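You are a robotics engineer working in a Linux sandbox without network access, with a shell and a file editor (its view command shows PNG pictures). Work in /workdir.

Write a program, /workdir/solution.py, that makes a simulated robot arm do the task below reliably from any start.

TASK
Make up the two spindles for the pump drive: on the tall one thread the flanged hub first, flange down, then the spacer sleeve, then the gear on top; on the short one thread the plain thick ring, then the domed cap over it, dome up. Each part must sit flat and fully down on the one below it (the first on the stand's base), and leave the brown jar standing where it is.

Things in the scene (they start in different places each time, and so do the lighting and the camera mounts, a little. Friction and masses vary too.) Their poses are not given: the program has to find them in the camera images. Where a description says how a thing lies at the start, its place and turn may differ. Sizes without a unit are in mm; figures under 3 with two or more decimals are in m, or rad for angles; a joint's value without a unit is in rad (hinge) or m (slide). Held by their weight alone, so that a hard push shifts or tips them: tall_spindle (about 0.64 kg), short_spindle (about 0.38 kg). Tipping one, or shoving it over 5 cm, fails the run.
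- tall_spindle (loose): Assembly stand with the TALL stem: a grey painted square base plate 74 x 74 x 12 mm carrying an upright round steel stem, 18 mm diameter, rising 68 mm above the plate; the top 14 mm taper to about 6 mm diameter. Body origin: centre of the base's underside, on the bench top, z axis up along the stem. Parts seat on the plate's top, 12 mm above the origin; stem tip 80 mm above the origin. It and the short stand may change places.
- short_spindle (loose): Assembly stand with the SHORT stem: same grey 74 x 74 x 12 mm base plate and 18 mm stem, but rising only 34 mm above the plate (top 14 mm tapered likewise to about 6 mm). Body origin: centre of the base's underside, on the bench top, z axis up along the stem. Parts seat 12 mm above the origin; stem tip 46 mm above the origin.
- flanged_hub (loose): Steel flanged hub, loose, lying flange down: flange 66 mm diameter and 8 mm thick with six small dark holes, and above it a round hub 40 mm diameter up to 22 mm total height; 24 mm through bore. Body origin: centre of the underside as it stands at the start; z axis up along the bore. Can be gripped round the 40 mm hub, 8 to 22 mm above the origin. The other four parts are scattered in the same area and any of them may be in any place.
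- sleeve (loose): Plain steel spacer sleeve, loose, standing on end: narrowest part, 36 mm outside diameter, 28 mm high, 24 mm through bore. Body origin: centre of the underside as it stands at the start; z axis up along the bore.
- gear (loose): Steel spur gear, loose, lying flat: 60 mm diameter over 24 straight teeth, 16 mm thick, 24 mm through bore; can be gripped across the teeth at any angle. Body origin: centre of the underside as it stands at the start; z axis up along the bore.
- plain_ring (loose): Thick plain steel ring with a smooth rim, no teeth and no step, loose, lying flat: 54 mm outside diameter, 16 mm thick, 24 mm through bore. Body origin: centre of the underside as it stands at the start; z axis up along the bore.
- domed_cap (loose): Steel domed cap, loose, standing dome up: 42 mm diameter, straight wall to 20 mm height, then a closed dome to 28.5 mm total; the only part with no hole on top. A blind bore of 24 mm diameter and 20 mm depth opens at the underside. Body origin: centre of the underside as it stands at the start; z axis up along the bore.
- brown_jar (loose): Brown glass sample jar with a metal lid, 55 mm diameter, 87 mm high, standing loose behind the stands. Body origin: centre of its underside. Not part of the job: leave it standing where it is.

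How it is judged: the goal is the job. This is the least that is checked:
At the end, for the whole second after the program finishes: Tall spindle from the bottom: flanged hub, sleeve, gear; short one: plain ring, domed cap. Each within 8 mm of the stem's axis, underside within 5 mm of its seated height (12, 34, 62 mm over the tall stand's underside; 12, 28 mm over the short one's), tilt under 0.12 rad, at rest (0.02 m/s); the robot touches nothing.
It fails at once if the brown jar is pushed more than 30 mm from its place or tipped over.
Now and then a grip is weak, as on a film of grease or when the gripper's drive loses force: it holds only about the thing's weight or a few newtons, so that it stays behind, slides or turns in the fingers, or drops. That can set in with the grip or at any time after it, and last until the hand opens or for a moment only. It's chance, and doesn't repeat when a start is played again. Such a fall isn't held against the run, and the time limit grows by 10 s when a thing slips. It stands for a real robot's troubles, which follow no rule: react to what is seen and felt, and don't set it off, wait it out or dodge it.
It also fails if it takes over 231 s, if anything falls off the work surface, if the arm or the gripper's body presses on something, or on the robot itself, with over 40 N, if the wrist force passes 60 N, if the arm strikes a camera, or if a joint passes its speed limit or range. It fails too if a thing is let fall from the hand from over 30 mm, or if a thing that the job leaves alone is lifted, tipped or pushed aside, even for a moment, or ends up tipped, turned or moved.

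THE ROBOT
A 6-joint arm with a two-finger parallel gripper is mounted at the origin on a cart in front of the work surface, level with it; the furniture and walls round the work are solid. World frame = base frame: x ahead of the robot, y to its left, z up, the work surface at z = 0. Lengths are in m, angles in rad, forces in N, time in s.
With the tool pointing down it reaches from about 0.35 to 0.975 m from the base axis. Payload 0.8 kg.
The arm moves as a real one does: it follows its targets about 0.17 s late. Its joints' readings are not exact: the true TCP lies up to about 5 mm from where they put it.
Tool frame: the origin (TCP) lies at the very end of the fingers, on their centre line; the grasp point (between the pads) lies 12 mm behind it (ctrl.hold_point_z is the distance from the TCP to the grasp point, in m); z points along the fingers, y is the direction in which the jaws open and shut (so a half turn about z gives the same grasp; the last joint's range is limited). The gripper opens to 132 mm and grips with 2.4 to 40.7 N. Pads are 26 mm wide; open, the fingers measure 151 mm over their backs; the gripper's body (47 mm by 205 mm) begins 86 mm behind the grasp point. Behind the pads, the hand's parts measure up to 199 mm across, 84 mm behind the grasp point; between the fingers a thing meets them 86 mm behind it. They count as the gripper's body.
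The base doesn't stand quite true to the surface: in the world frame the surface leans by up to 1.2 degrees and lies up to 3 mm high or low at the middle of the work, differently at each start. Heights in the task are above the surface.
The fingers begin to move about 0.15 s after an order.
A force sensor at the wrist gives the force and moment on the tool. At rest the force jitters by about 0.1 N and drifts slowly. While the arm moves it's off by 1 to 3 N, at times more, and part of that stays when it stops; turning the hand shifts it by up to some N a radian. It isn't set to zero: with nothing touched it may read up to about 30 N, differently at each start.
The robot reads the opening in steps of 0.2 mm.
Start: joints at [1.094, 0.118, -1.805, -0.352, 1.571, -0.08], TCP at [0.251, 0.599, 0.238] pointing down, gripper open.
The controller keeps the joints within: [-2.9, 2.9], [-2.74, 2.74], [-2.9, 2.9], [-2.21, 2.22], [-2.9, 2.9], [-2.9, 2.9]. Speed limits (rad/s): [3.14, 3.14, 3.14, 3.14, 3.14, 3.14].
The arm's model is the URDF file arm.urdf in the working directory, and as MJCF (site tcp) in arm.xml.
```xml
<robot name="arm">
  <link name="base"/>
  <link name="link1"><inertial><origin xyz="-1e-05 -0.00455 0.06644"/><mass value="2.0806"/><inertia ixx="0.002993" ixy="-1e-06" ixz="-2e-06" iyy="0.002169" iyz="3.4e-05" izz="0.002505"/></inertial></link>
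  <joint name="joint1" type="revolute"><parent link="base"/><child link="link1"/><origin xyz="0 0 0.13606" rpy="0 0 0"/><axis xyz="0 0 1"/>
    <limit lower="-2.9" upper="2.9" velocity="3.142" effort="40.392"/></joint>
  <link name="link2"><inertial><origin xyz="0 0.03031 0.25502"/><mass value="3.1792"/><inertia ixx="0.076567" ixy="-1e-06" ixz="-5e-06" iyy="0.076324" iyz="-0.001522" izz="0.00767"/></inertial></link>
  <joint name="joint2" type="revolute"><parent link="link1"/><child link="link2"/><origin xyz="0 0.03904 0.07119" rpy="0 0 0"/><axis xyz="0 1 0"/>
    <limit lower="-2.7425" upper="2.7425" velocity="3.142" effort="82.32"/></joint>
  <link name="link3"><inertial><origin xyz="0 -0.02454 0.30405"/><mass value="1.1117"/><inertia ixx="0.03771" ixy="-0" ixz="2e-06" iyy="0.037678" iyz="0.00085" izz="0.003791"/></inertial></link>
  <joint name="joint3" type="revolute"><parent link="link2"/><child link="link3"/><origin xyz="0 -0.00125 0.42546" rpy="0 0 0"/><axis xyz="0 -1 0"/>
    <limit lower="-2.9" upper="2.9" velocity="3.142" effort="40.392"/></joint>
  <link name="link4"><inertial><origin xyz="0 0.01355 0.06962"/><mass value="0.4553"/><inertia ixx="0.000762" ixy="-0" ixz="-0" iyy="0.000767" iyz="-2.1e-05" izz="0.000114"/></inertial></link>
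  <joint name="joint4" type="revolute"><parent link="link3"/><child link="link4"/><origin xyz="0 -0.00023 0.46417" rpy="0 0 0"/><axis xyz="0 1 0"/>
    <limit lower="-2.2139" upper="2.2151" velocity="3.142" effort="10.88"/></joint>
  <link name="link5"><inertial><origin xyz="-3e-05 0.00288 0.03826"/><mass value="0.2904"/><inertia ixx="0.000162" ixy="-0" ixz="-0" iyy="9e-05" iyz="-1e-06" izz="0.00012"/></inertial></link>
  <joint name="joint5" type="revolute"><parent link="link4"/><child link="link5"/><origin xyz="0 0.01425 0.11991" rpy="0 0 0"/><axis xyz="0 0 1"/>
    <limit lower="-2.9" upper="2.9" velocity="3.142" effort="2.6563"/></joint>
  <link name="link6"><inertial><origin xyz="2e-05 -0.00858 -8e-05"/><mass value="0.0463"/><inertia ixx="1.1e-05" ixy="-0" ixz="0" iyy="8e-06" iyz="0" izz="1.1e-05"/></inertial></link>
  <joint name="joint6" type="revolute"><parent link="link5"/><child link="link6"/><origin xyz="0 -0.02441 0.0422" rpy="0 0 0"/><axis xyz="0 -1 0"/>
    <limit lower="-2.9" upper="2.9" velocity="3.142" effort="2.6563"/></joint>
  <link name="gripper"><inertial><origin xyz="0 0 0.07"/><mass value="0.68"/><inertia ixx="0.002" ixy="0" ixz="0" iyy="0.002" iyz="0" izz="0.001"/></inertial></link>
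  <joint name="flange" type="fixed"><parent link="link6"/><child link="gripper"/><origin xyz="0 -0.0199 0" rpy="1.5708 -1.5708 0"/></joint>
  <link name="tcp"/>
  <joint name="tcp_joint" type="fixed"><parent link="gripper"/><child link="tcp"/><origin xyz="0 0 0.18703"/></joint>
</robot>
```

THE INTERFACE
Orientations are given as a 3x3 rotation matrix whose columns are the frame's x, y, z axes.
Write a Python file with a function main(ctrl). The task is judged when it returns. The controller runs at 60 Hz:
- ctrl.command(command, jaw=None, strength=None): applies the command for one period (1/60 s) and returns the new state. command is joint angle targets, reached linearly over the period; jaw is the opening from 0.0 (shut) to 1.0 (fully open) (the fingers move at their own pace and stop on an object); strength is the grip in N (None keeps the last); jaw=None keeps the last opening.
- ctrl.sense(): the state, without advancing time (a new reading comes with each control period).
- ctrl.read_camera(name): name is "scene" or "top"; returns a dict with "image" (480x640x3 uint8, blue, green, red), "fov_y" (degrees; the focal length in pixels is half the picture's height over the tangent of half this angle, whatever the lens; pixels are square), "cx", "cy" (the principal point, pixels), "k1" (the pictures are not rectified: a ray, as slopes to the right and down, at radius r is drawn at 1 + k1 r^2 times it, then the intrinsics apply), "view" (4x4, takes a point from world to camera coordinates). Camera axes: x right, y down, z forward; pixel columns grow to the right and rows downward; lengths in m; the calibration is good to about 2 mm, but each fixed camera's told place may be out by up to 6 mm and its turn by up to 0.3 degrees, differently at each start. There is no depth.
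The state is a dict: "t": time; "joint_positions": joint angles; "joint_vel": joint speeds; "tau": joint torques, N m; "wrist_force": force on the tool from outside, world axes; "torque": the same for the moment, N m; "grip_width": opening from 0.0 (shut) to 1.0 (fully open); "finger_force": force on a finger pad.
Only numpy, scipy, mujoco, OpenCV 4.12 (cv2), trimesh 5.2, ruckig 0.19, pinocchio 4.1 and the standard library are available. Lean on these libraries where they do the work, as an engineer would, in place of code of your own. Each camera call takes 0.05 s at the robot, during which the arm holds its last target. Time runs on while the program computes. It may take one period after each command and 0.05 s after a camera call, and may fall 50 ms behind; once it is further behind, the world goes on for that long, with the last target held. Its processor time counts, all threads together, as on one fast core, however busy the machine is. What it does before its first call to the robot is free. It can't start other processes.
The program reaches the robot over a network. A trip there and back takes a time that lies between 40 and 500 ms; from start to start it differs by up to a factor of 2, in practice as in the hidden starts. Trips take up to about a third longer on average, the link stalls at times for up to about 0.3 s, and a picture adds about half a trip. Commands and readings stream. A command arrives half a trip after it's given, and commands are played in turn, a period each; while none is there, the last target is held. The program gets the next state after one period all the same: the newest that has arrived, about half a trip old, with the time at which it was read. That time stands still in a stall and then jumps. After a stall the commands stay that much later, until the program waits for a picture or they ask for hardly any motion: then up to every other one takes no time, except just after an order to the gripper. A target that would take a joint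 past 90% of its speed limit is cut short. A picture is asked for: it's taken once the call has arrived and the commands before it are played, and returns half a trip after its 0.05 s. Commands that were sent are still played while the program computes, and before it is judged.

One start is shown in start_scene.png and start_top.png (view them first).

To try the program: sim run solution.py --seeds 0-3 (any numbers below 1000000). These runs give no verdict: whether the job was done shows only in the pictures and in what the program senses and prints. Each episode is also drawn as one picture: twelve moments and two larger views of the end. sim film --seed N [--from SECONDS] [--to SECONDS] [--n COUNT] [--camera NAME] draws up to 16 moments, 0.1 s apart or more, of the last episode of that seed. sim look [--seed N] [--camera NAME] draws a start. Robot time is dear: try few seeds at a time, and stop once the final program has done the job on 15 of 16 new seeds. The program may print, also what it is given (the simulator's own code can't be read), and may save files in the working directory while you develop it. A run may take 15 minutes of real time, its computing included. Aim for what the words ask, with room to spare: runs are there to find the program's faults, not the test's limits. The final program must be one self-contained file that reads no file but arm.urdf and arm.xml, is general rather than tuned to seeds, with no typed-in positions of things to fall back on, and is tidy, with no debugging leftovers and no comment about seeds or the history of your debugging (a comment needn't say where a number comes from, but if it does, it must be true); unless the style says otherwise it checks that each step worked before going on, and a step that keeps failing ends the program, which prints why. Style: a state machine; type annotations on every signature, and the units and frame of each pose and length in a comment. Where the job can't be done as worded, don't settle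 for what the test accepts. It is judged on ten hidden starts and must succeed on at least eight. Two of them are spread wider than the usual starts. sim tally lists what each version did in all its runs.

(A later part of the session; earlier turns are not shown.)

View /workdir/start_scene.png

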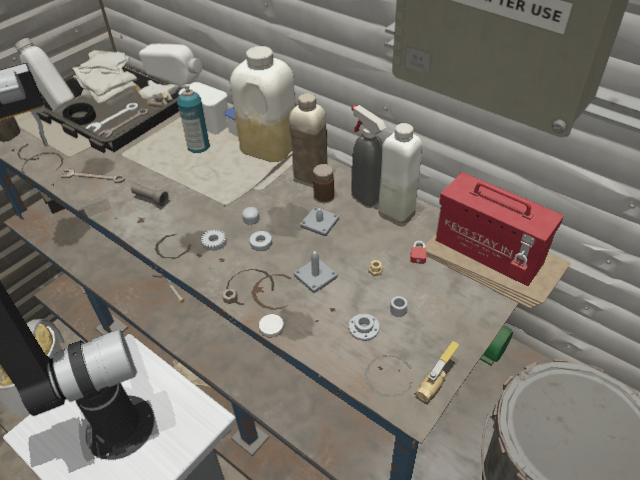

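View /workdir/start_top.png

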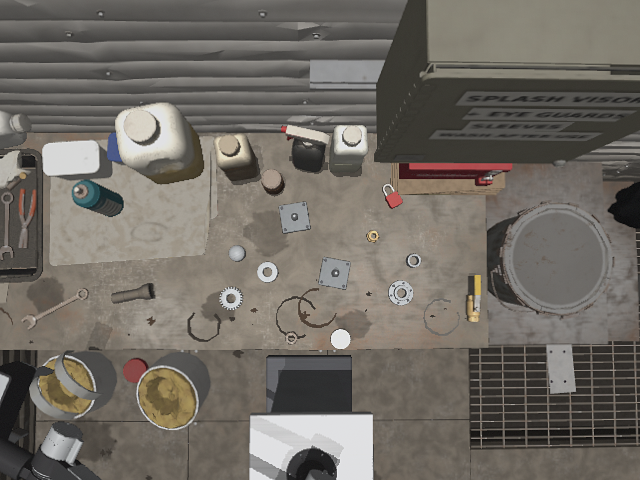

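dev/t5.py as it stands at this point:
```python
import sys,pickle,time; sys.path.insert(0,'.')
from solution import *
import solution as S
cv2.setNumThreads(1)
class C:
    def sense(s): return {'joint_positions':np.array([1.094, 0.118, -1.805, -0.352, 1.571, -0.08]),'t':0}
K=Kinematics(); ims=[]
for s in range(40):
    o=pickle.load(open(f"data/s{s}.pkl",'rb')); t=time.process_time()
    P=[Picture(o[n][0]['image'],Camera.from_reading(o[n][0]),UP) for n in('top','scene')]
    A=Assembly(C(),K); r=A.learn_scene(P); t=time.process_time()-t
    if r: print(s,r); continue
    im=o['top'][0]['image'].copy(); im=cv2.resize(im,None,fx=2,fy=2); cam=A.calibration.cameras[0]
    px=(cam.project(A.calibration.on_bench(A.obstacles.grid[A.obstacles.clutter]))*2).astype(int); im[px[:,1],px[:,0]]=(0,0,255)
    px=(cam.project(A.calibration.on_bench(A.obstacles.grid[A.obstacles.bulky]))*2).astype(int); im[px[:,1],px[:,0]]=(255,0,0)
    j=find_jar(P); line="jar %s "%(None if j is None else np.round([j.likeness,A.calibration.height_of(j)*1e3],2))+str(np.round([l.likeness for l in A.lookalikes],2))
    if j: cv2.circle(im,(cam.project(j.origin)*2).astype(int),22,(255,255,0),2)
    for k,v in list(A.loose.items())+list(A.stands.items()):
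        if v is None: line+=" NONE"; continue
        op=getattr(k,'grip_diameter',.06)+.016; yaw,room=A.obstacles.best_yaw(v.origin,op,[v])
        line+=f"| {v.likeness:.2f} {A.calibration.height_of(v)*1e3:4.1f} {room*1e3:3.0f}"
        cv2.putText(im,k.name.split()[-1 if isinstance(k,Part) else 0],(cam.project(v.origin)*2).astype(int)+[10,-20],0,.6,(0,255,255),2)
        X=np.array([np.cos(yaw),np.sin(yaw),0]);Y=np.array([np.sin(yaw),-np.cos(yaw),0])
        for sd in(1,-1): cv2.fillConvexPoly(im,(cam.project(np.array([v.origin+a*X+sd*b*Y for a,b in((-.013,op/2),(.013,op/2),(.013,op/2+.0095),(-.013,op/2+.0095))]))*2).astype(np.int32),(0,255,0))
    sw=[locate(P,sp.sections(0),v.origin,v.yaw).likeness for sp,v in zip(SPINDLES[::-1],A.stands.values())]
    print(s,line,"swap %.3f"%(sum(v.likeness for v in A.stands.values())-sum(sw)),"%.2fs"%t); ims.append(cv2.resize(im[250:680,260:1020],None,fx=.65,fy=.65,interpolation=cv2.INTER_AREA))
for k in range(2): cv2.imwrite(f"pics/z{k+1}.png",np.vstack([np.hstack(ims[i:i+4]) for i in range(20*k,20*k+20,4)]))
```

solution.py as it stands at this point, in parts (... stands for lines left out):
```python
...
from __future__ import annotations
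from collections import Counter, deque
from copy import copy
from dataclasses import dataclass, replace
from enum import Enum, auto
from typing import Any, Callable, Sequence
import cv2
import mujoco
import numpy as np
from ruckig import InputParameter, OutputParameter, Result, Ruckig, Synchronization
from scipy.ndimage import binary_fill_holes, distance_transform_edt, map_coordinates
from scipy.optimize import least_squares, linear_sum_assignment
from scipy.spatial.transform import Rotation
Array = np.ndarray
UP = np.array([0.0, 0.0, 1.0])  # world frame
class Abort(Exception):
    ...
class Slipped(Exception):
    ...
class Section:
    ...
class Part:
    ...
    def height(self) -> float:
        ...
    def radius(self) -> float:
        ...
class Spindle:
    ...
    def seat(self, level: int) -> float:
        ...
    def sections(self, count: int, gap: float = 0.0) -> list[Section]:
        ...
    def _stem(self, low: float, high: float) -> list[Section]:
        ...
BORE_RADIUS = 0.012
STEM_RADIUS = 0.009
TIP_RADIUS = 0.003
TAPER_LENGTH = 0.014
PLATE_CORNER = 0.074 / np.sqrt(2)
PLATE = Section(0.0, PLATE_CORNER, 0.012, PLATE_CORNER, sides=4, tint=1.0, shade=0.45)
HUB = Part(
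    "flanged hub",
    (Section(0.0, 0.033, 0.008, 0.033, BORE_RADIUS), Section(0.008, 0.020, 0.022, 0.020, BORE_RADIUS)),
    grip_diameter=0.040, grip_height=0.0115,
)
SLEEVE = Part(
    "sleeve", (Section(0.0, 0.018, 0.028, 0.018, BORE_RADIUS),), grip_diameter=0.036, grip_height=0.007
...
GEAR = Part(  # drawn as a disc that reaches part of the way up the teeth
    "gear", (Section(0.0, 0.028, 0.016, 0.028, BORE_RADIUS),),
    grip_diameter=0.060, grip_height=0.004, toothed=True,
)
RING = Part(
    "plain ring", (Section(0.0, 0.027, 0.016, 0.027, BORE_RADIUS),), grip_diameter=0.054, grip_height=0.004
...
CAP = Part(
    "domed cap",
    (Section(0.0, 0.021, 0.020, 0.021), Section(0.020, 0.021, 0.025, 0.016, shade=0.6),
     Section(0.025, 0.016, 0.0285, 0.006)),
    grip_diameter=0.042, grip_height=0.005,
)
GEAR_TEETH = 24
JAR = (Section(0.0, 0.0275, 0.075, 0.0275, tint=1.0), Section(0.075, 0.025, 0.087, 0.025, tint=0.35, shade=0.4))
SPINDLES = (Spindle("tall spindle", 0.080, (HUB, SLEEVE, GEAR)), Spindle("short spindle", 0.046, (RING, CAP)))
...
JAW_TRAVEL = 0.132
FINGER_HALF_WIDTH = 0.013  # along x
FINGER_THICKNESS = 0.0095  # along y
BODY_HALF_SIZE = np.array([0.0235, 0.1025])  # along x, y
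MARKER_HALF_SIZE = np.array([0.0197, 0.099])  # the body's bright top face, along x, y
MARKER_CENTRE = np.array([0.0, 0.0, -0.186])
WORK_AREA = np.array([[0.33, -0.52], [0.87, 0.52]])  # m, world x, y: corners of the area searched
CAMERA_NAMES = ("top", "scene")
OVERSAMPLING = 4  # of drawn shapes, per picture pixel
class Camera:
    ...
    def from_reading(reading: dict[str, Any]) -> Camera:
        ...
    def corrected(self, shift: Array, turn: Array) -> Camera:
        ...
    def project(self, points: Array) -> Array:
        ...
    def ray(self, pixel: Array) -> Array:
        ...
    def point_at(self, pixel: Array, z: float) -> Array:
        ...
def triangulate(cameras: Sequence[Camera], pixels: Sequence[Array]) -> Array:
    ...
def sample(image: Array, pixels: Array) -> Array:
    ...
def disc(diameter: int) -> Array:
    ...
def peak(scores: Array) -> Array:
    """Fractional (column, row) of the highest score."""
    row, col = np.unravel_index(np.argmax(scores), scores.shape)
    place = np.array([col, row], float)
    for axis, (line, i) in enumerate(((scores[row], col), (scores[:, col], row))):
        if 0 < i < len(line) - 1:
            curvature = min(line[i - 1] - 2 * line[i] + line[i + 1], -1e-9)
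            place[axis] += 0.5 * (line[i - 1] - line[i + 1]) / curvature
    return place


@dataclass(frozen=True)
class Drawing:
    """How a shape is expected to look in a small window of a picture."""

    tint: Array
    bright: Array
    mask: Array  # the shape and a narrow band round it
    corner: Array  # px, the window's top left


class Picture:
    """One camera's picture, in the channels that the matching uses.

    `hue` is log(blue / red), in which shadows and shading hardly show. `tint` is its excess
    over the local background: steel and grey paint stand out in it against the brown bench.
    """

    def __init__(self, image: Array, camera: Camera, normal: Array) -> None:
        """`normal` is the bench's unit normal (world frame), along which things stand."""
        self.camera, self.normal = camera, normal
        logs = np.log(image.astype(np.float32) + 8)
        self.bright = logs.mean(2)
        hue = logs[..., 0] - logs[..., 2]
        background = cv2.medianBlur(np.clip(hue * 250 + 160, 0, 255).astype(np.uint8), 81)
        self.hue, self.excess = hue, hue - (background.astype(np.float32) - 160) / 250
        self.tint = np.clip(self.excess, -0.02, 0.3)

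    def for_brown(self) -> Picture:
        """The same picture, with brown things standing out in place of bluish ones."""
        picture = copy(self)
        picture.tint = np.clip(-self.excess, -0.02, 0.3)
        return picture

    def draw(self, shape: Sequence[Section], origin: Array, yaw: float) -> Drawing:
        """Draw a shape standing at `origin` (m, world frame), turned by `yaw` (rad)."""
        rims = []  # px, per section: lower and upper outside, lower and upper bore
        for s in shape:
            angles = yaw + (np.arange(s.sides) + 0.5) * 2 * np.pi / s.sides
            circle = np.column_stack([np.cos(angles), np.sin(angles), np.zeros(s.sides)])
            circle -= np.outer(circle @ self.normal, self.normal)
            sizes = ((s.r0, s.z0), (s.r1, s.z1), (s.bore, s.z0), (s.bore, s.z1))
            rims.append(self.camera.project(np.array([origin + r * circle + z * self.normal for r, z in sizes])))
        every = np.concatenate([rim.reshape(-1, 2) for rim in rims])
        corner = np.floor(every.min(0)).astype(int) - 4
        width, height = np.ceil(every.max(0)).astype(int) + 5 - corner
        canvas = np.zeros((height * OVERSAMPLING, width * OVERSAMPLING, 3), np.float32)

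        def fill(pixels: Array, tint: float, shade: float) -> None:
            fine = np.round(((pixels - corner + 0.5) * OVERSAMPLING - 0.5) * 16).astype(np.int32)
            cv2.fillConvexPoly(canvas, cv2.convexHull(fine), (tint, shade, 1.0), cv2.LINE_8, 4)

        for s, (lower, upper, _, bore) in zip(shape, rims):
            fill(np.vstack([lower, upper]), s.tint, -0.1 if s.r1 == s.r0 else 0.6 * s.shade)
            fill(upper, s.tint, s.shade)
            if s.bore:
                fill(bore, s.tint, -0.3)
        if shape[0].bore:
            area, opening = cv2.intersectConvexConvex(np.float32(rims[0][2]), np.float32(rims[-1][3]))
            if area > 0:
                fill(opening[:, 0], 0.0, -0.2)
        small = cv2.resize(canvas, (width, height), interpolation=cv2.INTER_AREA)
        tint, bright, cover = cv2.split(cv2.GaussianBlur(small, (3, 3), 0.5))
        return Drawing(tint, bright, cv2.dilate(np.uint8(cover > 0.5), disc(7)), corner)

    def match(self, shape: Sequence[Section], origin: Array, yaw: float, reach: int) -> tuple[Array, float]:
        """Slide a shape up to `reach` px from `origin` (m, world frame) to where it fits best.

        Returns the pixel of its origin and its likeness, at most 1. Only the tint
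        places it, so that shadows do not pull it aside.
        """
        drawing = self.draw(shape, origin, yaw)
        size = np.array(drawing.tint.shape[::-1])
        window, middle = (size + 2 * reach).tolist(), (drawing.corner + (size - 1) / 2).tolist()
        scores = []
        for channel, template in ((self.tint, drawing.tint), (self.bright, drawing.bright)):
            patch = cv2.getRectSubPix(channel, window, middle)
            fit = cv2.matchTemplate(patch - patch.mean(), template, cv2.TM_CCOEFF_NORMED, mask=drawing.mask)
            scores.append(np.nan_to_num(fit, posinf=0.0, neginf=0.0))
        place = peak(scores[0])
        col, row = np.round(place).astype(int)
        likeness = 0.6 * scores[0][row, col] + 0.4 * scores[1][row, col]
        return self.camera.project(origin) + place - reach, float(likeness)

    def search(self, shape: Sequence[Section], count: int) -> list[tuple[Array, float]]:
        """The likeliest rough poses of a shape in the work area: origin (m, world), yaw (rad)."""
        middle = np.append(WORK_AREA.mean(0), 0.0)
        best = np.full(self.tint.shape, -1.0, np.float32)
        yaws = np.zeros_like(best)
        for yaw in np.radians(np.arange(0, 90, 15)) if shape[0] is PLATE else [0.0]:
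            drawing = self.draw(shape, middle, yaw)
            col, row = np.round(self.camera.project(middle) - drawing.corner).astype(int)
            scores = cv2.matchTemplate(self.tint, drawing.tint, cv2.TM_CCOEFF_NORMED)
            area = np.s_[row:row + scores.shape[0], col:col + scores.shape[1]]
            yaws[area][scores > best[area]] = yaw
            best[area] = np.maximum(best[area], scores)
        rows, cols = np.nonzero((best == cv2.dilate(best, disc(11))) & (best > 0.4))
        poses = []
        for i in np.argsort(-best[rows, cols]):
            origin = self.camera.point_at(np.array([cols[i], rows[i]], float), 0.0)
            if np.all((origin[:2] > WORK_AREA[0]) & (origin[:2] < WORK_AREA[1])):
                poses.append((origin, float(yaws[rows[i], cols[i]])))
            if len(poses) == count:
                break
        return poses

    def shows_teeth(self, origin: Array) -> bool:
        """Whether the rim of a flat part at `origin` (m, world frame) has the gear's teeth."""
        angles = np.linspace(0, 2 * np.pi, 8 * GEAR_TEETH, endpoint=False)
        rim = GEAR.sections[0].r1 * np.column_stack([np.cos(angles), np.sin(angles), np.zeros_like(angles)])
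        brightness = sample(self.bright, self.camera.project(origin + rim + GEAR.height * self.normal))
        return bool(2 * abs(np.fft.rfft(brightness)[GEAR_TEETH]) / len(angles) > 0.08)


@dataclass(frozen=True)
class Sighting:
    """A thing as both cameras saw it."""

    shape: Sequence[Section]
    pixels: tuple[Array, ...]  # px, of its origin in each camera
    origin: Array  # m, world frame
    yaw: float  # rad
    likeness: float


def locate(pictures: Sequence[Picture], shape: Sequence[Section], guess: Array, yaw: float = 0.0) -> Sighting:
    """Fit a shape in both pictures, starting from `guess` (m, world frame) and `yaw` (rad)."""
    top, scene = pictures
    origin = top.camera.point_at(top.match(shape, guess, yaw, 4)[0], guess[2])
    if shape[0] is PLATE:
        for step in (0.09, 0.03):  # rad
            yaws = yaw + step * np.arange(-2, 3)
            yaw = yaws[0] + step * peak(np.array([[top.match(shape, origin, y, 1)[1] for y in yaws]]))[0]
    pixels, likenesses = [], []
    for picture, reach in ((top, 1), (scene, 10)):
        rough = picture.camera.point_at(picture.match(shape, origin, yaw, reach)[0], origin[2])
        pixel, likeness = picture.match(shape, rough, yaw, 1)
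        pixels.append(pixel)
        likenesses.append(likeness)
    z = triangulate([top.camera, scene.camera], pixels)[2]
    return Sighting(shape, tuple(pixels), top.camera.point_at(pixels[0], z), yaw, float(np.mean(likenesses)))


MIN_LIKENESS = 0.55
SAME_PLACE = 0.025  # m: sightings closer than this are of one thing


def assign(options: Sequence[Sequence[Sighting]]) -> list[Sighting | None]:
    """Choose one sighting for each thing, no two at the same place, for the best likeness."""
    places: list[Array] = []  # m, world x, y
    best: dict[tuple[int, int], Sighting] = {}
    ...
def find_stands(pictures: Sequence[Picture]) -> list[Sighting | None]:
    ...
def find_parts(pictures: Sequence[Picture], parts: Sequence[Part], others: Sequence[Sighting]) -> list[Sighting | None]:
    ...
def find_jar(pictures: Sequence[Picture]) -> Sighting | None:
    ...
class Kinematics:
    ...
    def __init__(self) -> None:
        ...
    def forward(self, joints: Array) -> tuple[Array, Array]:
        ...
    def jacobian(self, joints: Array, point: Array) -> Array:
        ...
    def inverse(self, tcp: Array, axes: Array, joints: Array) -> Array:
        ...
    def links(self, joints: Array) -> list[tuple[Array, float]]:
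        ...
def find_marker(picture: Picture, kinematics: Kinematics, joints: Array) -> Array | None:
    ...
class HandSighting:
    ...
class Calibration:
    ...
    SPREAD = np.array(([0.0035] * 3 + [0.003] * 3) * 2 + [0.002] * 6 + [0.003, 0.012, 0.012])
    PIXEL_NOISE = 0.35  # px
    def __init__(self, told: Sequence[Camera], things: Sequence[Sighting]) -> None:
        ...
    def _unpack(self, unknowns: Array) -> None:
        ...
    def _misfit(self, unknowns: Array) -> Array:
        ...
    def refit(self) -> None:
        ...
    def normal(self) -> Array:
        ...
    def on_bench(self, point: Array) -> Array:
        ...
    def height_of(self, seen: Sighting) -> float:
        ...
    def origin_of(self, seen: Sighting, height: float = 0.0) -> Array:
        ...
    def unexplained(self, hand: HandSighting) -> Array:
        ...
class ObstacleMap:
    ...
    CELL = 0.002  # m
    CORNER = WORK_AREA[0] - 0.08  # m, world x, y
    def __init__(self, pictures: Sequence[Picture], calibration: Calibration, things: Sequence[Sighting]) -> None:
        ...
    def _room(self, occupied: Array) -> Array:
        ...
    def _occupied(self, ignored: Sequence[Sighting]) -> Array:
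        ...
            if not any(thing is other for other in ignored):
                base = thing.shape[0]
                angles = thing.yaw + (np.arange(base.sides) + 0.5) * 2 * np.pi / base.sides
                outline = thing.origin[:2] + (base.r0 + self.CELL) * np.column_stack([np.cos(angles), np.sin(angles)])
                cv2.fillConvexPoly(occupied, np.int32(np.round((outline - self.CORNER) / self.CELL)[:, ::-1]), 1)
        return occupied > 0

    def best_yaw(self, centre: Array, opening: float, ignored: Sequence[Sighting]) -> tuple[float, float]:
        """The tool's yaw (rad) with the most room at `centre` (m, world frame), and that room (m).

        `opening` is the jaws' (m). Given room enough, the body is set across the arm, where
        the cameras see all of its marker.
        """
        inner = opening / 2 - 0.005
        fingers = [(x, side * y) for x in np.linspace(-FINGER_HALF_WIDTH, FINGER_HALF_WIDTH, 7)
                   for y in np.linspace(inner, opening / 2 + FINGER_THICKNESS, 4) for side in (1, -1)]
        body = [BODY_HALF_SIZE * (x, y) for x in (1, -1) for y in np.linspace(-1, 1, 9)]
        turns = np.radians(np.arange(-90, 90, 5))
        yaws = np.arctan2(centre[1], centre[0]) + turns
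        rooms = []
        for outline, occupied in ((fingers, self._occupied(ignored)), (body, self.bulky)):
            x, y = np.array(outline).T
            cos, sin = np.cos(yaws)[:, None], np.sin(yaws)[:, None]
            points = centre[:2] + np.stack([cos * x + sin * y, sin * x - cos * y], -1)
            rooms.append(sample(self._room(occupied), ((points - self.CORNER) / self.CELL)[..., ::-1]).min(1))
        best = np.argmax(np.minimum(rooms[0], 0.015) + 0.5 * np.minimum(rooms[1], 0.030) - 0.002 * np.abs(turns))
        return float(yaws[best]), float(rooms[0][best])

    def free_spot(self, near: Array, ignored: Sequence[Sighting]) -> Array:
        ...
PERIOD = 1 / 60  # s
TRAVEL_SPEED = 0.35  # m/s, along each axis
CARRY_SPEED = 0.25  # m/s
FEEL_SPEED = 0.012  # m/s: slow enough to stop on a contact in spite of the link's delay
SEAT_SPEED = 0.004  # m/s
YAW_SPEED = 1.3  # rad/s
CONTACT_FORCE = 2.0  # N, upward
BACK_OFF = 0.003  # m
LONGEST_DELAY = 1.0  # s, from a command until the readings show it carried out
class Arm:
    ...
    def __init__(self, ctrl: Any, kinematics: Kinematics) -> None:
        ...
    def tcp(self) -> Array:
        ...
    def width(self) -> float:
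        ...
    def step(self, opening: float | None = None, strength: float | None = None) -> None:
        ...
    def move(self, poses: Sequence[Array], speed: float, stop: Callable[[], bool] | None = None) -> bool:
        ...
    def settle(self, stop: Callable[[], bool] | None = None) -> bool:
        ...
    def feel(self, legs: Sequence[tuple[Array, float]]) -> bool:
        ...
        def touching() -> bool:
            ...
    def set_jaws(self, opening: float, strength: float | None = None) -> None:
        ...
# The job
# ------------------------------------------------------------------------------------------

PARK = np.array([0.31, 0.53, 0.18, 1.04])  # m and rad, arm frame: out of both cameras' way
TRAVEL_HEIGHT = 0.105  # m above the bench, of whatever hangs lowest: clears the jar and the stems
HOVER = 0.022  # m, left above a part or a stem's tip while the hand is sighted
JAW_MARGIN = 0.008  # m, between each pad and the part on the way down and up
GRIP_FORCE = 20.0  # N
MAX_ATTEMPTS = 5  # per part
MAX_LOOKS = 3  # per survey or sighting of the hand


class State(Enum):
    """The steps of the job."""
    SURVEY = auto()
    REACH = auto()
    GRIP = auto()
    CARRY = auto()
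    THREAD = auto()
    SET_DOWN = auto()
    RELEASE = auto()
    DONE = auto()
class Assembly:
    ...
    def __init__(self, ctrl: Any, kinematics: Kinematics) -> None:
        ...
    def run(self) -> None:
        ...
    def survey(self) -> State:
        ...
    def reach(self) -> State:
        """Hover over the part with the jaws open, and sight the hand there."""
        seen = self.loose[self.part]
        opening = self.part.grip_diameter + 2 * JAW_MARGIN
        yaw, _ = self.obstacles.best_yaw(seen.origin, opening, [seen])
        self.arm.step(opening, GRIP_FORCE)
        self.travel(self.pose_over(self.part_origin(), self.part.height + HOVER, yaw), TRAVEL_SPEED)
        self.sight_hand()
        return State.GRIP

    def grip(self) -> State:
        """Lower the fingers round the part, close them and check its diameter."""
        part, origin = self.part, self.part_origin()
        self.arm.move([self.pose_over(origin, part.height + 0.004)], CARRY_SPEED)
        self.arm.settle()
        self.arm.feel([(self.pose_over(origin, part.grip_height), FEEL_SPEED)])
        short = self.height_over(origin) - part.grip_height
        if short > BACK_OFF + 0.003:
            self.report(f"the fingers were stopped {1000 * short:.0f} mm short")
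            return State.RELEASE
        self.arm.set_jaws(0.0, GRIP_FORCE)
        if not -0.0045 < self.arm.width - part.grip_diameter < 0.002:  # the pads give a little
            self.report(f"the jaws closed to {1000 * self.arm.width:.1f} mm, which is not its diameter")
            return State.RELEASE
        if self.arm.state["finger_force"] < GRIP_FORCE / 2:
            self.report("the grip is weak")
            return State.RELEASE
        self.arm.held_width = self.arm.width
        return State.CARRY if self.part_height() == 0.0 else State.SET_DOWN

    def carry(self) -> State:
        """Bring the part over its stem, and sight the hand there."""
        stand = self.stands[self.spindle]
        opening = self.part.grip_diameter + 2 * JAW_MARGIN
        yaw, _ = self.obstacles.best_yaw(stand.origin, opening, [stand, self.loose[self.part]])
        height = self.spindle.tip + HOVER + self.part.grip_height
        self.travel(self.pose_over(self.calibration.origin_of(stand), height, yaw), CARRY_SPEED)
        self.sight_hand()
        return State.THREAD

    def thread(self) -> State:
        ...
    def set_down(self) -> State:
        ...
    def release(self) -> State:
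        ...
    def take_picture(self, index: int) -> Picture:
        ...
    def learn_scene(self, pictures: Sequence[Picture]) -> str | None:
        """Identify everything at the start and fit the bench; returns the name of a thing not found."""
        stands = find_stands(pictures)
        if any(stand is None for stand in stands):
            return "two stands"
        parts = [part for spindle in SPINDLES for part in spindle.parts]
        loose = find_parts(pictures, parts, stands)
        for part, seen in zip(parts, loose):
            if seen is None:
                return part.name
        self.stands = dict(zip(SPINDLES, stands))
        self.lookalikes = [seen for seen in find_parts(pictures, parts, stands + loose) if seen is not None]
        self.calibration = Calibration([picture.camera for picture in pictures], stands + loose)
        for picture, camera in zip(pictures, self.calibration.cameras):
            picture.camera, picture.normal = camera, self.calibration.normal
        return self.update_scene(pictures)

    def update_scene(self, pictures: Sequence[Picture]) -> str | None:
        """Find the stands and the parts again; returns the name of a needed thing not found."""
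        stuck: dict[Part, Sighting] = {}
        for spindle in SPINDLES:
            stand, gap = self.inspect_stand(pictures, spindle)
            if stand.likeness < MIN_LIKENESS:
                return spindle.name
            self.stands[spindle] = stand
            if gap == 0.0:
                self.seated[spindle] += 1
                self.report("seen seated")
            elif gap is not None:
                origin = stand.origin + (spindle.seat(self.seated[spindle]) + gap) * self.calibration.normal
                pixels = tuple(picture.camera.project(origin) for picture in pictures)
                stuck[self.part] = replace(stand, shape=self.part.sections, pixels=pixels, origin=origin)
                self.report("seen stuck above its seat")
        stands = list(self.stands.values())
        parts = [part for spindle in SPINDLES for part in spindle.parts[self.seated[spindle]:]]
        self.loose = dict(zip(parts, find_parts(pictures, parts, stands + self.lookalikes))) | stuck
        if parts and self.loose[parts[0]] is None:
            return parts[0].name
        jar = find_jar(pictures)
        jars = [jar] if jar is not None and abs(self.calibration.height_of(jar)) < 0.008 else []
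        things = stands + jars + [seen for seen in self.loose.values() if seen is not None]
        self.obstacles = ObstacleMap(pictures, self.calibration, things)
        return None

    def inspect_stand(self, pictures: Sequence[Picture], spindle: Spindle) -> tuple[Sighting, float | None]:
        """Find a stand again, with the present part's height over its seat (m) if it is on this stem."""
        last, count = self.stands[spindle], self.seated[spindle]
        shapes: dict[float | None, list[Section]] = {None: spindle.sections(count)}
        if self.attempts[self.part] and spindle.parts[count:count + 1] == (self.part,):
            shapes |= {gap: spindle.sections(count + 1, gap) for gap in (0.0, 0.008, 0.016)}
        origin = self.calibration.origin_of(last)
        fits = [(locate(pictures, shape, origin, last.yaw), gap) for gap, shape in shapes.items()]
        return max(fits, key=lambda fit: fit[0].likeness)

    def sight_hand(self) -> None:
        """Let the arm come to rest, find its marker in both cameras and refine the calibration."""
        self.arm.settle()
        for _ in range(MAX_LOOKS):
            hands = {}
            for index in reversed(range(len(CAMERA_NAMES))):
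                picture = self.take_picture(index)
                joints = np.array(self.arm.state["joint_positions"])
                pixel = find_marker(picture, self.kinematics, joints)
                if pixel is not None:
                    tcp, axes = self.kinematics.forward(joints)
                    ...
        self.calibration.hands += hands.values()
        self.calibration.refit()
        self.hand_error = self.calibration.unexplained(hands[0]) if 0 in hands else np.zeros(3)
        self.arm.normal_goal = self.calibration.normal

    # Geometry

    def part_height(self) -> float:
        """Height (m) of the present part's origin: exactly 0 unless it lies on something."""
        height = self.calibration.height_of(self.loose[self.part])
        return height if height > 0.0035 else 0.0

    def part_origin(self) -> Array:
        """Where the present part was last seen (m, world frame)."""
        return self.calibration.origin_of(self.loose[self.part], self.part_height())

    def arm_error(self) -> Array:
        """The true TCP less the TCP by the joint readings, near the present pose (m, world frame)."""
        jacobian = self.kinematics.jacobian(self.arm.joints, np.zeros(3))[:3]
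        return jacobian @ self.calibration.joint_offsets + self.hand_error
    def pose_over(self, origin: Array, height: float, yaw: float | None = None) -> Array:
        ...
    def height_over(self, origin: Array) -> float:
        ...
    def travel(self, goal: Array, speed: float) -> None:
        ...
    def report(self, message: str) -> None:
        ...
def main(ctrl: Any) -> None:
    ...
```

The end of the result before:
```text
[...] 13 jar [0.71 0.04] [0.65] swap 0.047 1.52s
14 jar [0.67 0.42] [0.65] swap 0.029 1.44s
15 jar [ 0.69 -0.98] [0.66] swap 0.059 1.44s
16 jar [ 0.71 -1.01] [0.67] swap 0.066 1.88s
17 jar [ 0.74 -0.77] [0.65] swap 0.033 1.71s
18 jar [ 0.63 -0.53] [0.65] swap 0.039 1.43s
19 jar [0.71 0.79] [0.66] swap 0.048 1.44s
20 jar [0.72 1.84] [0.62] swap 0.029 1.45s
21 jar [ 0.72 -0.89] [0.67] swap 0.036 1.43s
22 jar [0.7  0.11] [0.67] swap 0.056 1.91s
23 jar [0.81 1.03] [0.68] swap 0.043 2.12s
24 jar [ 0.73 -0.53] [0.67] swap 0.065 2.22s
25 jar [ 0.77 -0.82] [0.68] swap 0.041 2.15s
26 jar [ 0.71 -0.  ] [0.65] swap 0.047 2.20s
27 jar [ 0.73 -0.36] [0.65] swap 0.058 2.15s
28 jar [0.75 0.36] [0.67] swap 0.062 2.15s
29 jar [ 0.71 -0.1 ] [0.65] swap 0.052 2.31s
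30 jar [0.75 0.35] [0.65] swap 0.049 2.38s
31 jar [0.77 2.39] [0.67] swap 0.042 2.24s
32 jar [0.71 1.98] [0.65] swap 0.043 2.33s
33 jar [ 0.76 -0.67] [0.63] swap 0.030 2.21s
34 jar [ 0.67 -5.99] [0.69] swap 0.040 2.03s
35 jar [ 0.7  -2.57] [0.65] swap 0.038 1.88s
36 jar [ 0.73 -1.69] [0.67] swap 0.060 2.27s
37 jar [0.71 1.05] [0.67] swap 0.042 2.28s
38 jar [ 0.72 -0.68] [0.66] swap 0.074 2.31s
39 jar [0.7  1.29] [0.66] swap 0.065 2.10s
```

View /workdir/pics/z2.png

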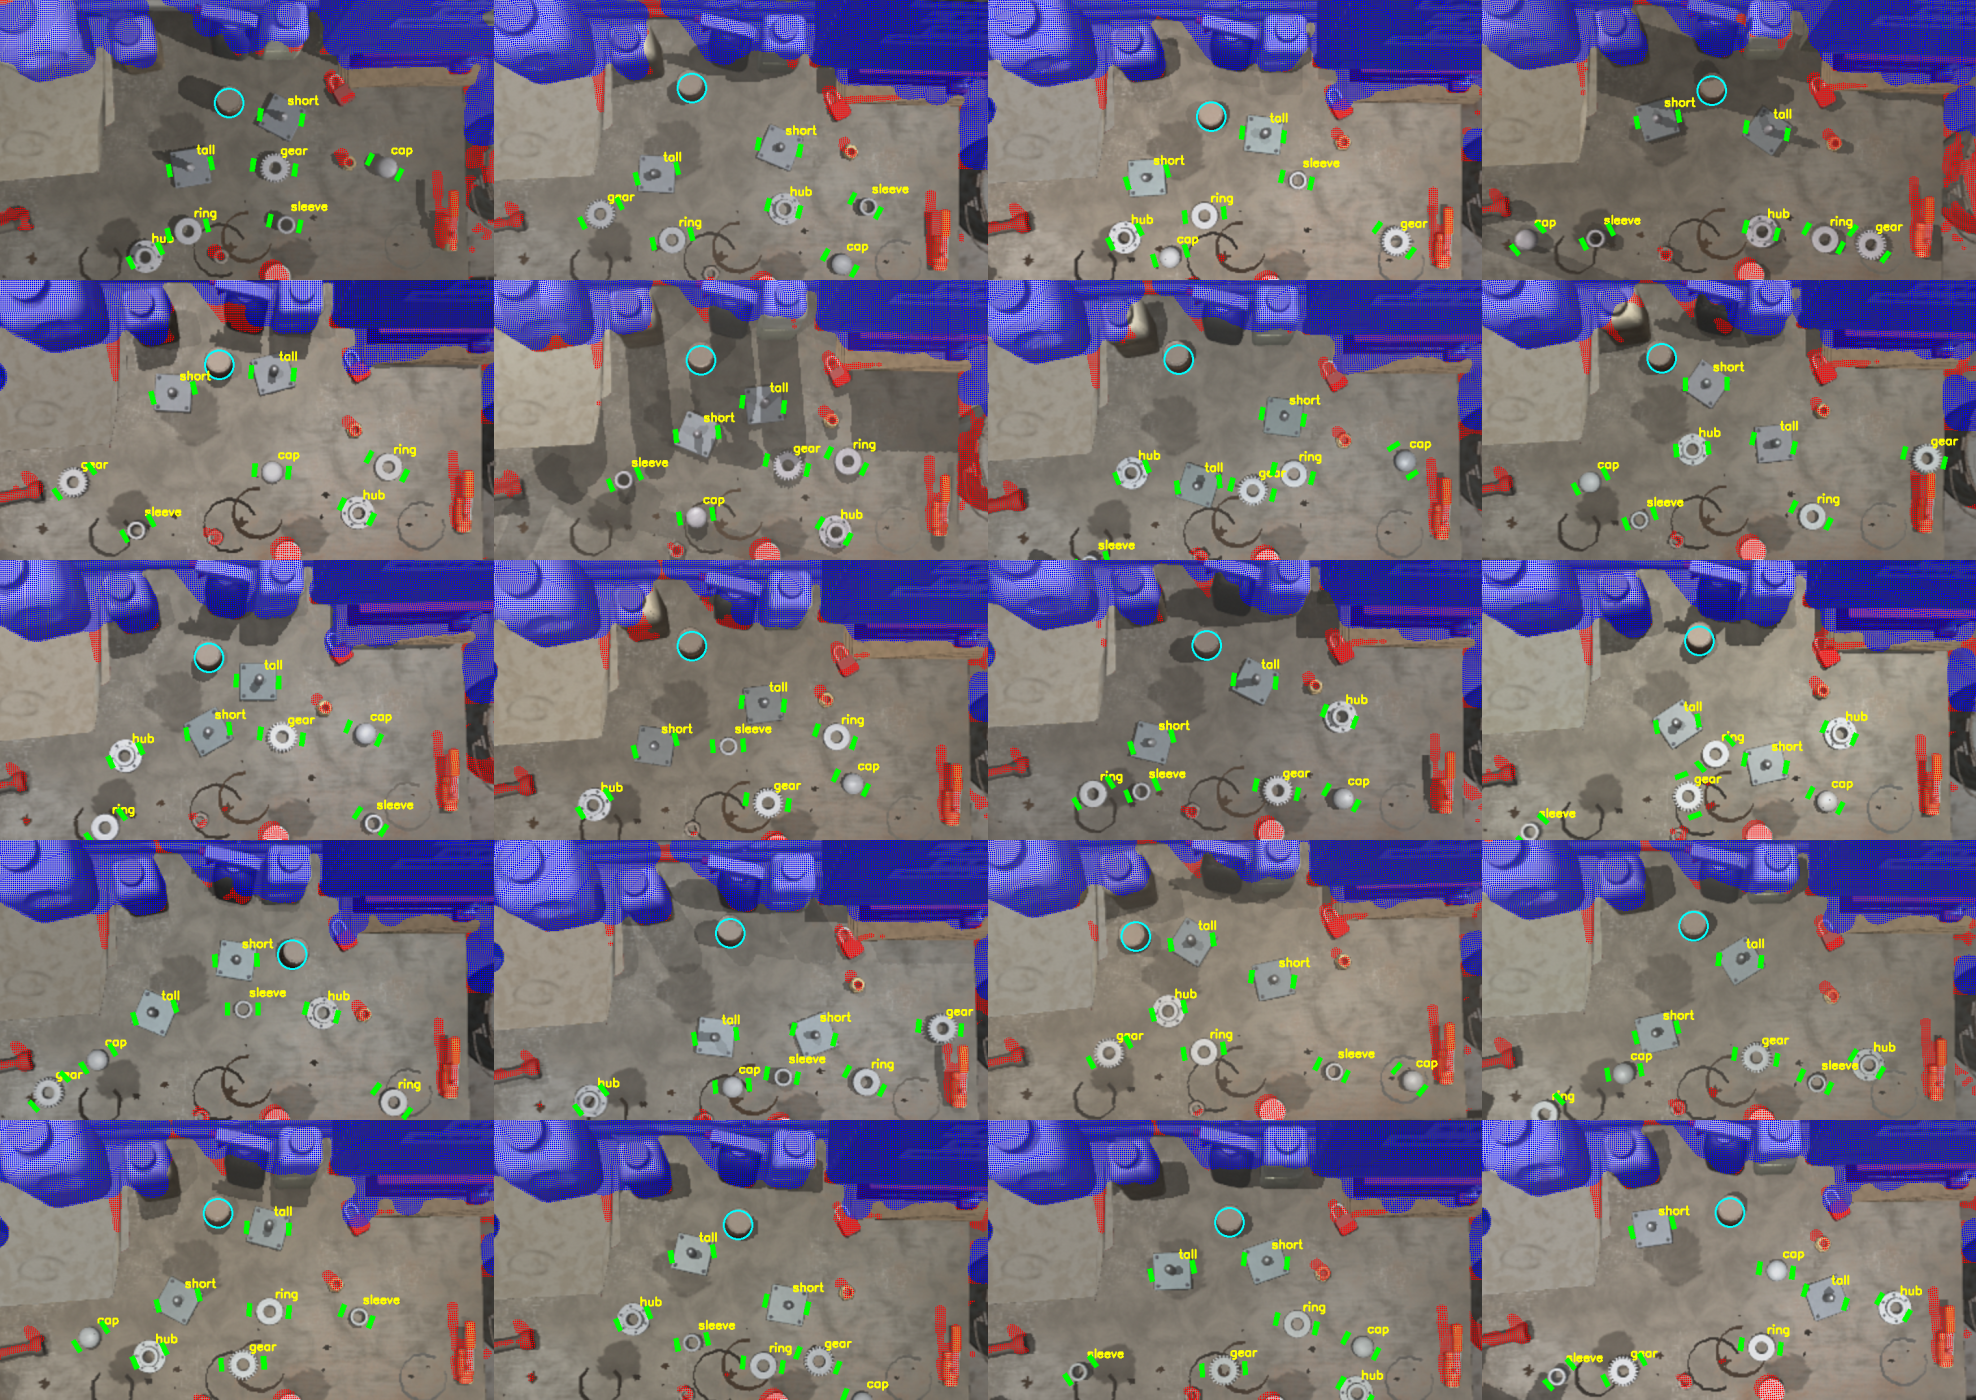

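```bash
cd /workdir; python - <<'E'
s=open('solution.py').read()
def between(a,b,new):
    global s
    i=s.index(a); j=s.index(b,i); s=s[:i]+new+s[j:]
def rep(a,b):
    global s
    assert s.count(a)==1,(a,s.count(a)); s=s.replace(a,b)
between("def locate(","    top, scene = pictures",'''def locate(
    pictures: Sequence[Picture], shape: Sequence[Section], guess: Array, yaw: float = 0.0, parallax: int = 10
) -> Sighting:
    """Fit a shape in both pictures, starting from `guess` (m, world frame) and `yaw` (rad).

    The scene camera may see it up to `parallax` px from where the guess's z would put it.
    """
''')
rep("(scene, 10))","(scene, parallax))")
rep('''    yaw: float  # rad
    likeness: float
''','''    yaw: float  # rad
    likeness: float

    def moved_to(self, origin: Array, cameras: Sequence[Camera]) -> Sighting:
        """The same thing as the cameras would see it at `origin` (m, world frame)."""
        return replace(self, origin=origin, pixels=tuple(camera.project(origin) for camera in cameras))
''')
rep('''        for picture, camera in zip(pictures, self.calibration.cameras):
            picture.camera, picture.normal = camera, self.calibration.normal
''','''        cameras = self.calibration.cameras
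        self.loose = {part: seen.moved_to(self.calibration.origin_of(seen), cameras) for part, seen in zip(parts, loose)}
        for picture, camera in zip(pictures, cameras):
            picture.camera, picture.normal = camera, self.calibration.normal
''')
between("    def update_scene(","    def inspect_stand(",'''    def update_scene(self, pictures: Sequence[Picture]) -> str | None:
        """Find the stands and the parts again; returns the name of a needed thing not found."""
        found: dict[Part, Sighting | None] = {}
        for spindle in SPINDLES:
            stand, gap = self.inspect_stand(pictures, spindle)
            if stand.likeness < MIN_STAND_LIKENESS:
                return spindle.name
            self.stands[spindle] = stand
            if gap == 0.0:
                self.seated[spindle] += 1
                self.report("seen seated")
            elif gap is not None:
                height = spindle.seat(self.seated[spindle]) + gap
                origin = self.calibration.origin_of(stand) + height * self.calibration.normal
                found[self.part] = replace(stand, shape=self.part.sections).moved_to(origin, self.calibration.cameras)
                self.report("seen stuck above its seat")
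        parts = [part for spindle in SPINDLES for part in spindle.parts[self.seated[spindle]:]]
        for part in parts:
            if part not in found and (seen := self.still_there(pictures[0], part)) is not None:
                found[part] = seen
        stands, strays = list(self.stands.values()), [part for part in parts if part not in found]
        found.update(zip(strays, find_parts(pictures, strays, [*stands, *found.values(), *self.lookalikes])))
        self.loose = found
        if parts and found[parts[0]] is None:
            return parts[0].name
        jar = find_jar(pictures)
        jars = [jar] if jar is not None and abs(self.calibration.height_of(jar)) < 0.008 else []
        things = stands + jars + [seen for seen in found.values() if seen is not None]
        self.obstacles = ObstacleMap(pictures, self.calibration, things)
        return None

    def still_there(self, top: Picture, part: Part) -> Sighting | None:
        """The part, if the top camera shows it where it stood on the bench; a stack may hide it from the other."""
        last = self.loose[part]
        if last is None or abs(self.calibration.height_of(last)) > ON_BENCH:
            return None
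        pixel, likeness = top.match(part.sections, self.calibration.origin_of(last), 0.0, 3)
        if likeness < MIN_LIKENESS + 0.1 or np.linalg.norm(pixel - last.pixels[0]) > 2.0:
            return None
        origin = self.calibration.origin_of(replace(last, pixels=(pixel,)))
        return last.moved_to(origin, self.calibration.cameras)

''')
rep("locate(pictures, shape, origin, last.yaw), gap)","locate(pictures, shape, origin, last.yaw, parallax=2), gap)")
rep("SAME_PLACE = 0.025","MIN_STAND_LIKENESS = 0.45  # once it is known where to look: it may be partly hidden\nSAME_PLACE = 0.025")
rep("GRIP_FORCE = 20.0","ON_BENCH = 0.0035  # m: a part seen no higher than this stands on the bench\nGRIP_FORCE = 20.0")
between("    def part_height(","    def part_origin(",'''    def part_height(self) -> float:
        """Height (m) of the present part's origin: exactly 0 unless it lies on something."""
        seen = self.loose[self.part]
        height = self.calibration.height_of(seen)
        supported = self.obstacles.room_at(seen.origin, [seen]) < self.part.radius + 0.005
        return height if supported and height > ON_BENCH else 0.0

''')
rep("    def best_yaw(self, centre: Array, opening: float, ignored: Sequence[Sighting]) -> tuple[float, float]:\n        \"\"\"The tool's yaw (rad) with the most room at `centre` (m, world frame), and that room (m).",
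'''    def _read(self, layer: Array, points: Array) -> Array:
        """A layer's values at points (m, world x, y)."""
        return sample(layer, ((points - self.CORNER) / self.CELL)[..., ::-1])

    def room_at(self, point: Array, ignored: Sequence[Sighting]) -> float:
        """Distance (m) from `point` (m, world frame) to the nearest thing but the `ignored` ones."""
        return float(self._read(self._room(self._occupied(ignored)), point[None, :2])[0])

    def best_yaw(self, centre: Array, opening: float, ignored: Sequence[Sighting]) -> float:
        """The tool's yaw (rad) that leaves the hand the most room at `centre` (m, world frame).''')
rep("sample(self._room(occupied), ((points - self.CORNER) / self.CELL)[..., ::-1]).min(1)","self._read(self._room(occupied), points).min(1)")
rep("return float(yaws[best]), float(rooms[0][best])","return float(yaws[best])")
s=s.replace("yaw, _ = self.obstacles.best_yaw","yaw = self.obstacles.best_yaw")
between("        part, origin = self.part, self.part_origin()","        self.arm.set_jaws(0.0",'''        part, origin = self.part, self.part_origin()
        askew = self.part_height() > 0.0
        self.arm.move([self.pose_over(origin, part.height + 0.004)], CARRY_SPEED)
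        self.arm.settle()
        if self.arm.feel([(self.pose_over(origin, part.grip_height), FEEL_SPEED)]):
            height = self.height_over(origin) - BACK_OFF
            self.report(f"the fingers touched something {1000 * height:.0f} mm above its underside")
            if height > part.height - 0.004:
                return State.RELEASE
            askew |= height > part.grip_height + 0.003
''')
rep("return State.CARRY if self.part_height() == 0.0 else State.SET_DOWN","return State.SET_DOWN if askew else State.CARRY")
open('solution.py','w').write(s)
t=open('dev/t5.py').read().replace("yaw,room=A.obstacles.best_yaw(v.origin,op,[v])","yaw=A.obstacles.best_yaw(v.origin,op,[v]); room=0")
open('dev/t5.py','w').write(t)
E
python dev/t5.py | sed 's/|.*swap/ swap/' | tail -3
cat > dev/drop.py <<'E'
# test only: lets each part go once on its way to the stem
import sys; sys.path.insert(0,'/workdir/dev'); sys.path.insert(0,'/workdir')
import numpy as np, run, solution as S
def main(ctrl):
    rng=np.random.default_rng(int(abs(ctrl.sense()['wrist_force'][0])*1e4)); done=set(); st={'n':0,'A':None}
    step=S.Arm.step; init=S.Assembly.__init__
    def init2(self,*a): init(self,*a); st['A']=self; st['d']=rng.uniform(.02,.09)
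    def step2(self,opening=None,strength=None):
        A=st['A']
        if st['n']>0:
            st['n']-=1
            if st['n']==0: opening=0.0
        elif self.held_width and A.part not in done and len(done)<3 and A.part.name!=st.get('skip'):
            d=np.linalg.norm(self.pose[:2]-A.stands[A.spindle].origin[:2])
            if d<st['d']+.03 and self.pose[2]>.09:
                done.add(A.part)
                opening=self.held_width+.004; st['n']=12; print("forced drop",A.part.name,round(st['d'],3),self.state['t']); st['d']=rng.uniform(.02,.09)
        step(self,opening,strength)
    st['skip']=rng.choice(['gear','flanged hub'])
    S.Arm.step=step2; S.Assembly.__init__=init2
    try: run.main(ctrl)
    finally: S.Arm.step=step; S.Assembly.__init__=init
E
time sim run dev/drop.py --seeds 5-8
```

```text
37 jar [0.71 1.05] [0.67] swap 0.042 1.90s
38 jar [ 0.72 -0.68] [0.66] swap 0.074 1.94s
39 jar [0.7  1.29] [0.66] swap 0.065 1.83s
seed 5: ran (51.08 s, 2.43 s of it while the program computed)
  peaks (forces smoothed over 0.04 s; joint_speed as a share of its limit): {'wrist_N': 6.54, 'joint_speed': 0.27}
  printed:
      26.9 s  flanged hub: touched +1.2 mm from its seated height
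      31.3 s  flanged hub: seen seated
    forced drop sleeve 0.07 41.9417
      42.7 s  sleeve: slipped from the fingers during CARRY
    Stopped: cannot find the sleeve standing upright.
    log 15968
seed 6: ran (166.38 s, 5.17 s of it while the program computed)
  peaks (forces smoothed over 0.04 s; joint_speed as a share of its limit): {'wrist_N': 5.74, 'joint_speed': 0.46}
  printed:
      25.8 s  flanged hub: touched -0.7 mm from its seated height
      29.4 s  flanged hub: seen seated
    forced drop sleeve 0.022 39.1583
      39.8 s  sleeve: slipped from the fingers during CARRY
      63.5 s  sleeve: touched -0.0 mm from its seated height
      66.9 s  sleeve: seen seated
    forced drop gear 0.051 78.5
      79.2 s  gear: slipped from the fingers during CARRY
     100.5 s  gear: touched +0.2 mm from its seated height
     103.9 s  gear: seen seated
    forced drop plain ring 0.031 114.1583
     114.8 s  plain ring: slipped from the fingers during CARRY
     137.5 s  plain ring: touched -0.2 mm from its seated height
     141.3 s  plain ring: seen seated
     160.7 s  domed cap: touched +0.1 mm from its seated height
     164.4 s  domed cap: seen seated
    Both spindles are made up.
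    log 17243
seed 7: ran (168.28 s, 5.37 s of it while the program computed)
  peaks (forces smoothed over 0.04 s; joint_speed as a share of its limit): {'wrist_N': 5.97, 'joint_speed': 0.39}
  printed:
      24.2 s  flanged hub: touched +1.3 mm from its seated height
      27.9 s  flanged hub: seen seated
    forced drop sleeve 0.062 38.5333
      39.2 s  sleeve: slipped from the fingers during CARRY
      63.9 s  sleeve: touched +0.2 mm from its seated height
      67.5 s  sleeve: seen seated
    forced drop gear 0.044 78.875
      79.5 s  gear: slipped from the fingers during CARRY
     101.1 s  gear: touched +0.1 mm from its seated height
     104.5 s  gear: seen seated
    forced drop plain ring 0.053 115.25
     115.9 s  plain ring: slipped from the fingers during CARRY
     139.0 s  plain ring: touched +0.3 mm from its seated height
     143.3 s  plain ring: seen seated
     162.1 s  domed cap: touched +1.6 mm from its seated height
     166.3 s  domed cap: seen seated
    Both spindles are made up.
    log 7566
seed 8: ran (70.74 s, 3.46 s of it while the program computed)
  peaks (forces smoothed over 0.04 s; joint_speed as a share of its limit): {'wrist_N': 10.39, 'joint_speed': 0.3}
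  printed:
    forced drop flanged hub 0.043 13.6333
      14.3 s  flanged hub: slipped from the fingers during CARRY
      26.8 s  flanged hub: the fingers touched something 22 mm above its underside
      39.3 s  flanged hub: the fingers touched something 22 mm above its underside
      52.0 s  flanged hub: the fingers touched something 22 mm above its underside
      64.8 s  flanged hub: the fingers touched something 22 mm above its underside
    Stopped: the flanged hub is not seated after 5 attempts.
    log 13473
seed 5 drawn, picture: /workdir/pics/film_53_5.png
seed 6 drawn, picture: /workdir/pics/film_53_6.png
seed 7 drawn, picture: /workdir/pics/film_53_7.png
seed 8 drawn, picture: /workdir/pics/film_53_8.png
4 run

real	7m17.467s
user	0m0.045s
sys	0m0.004s
```

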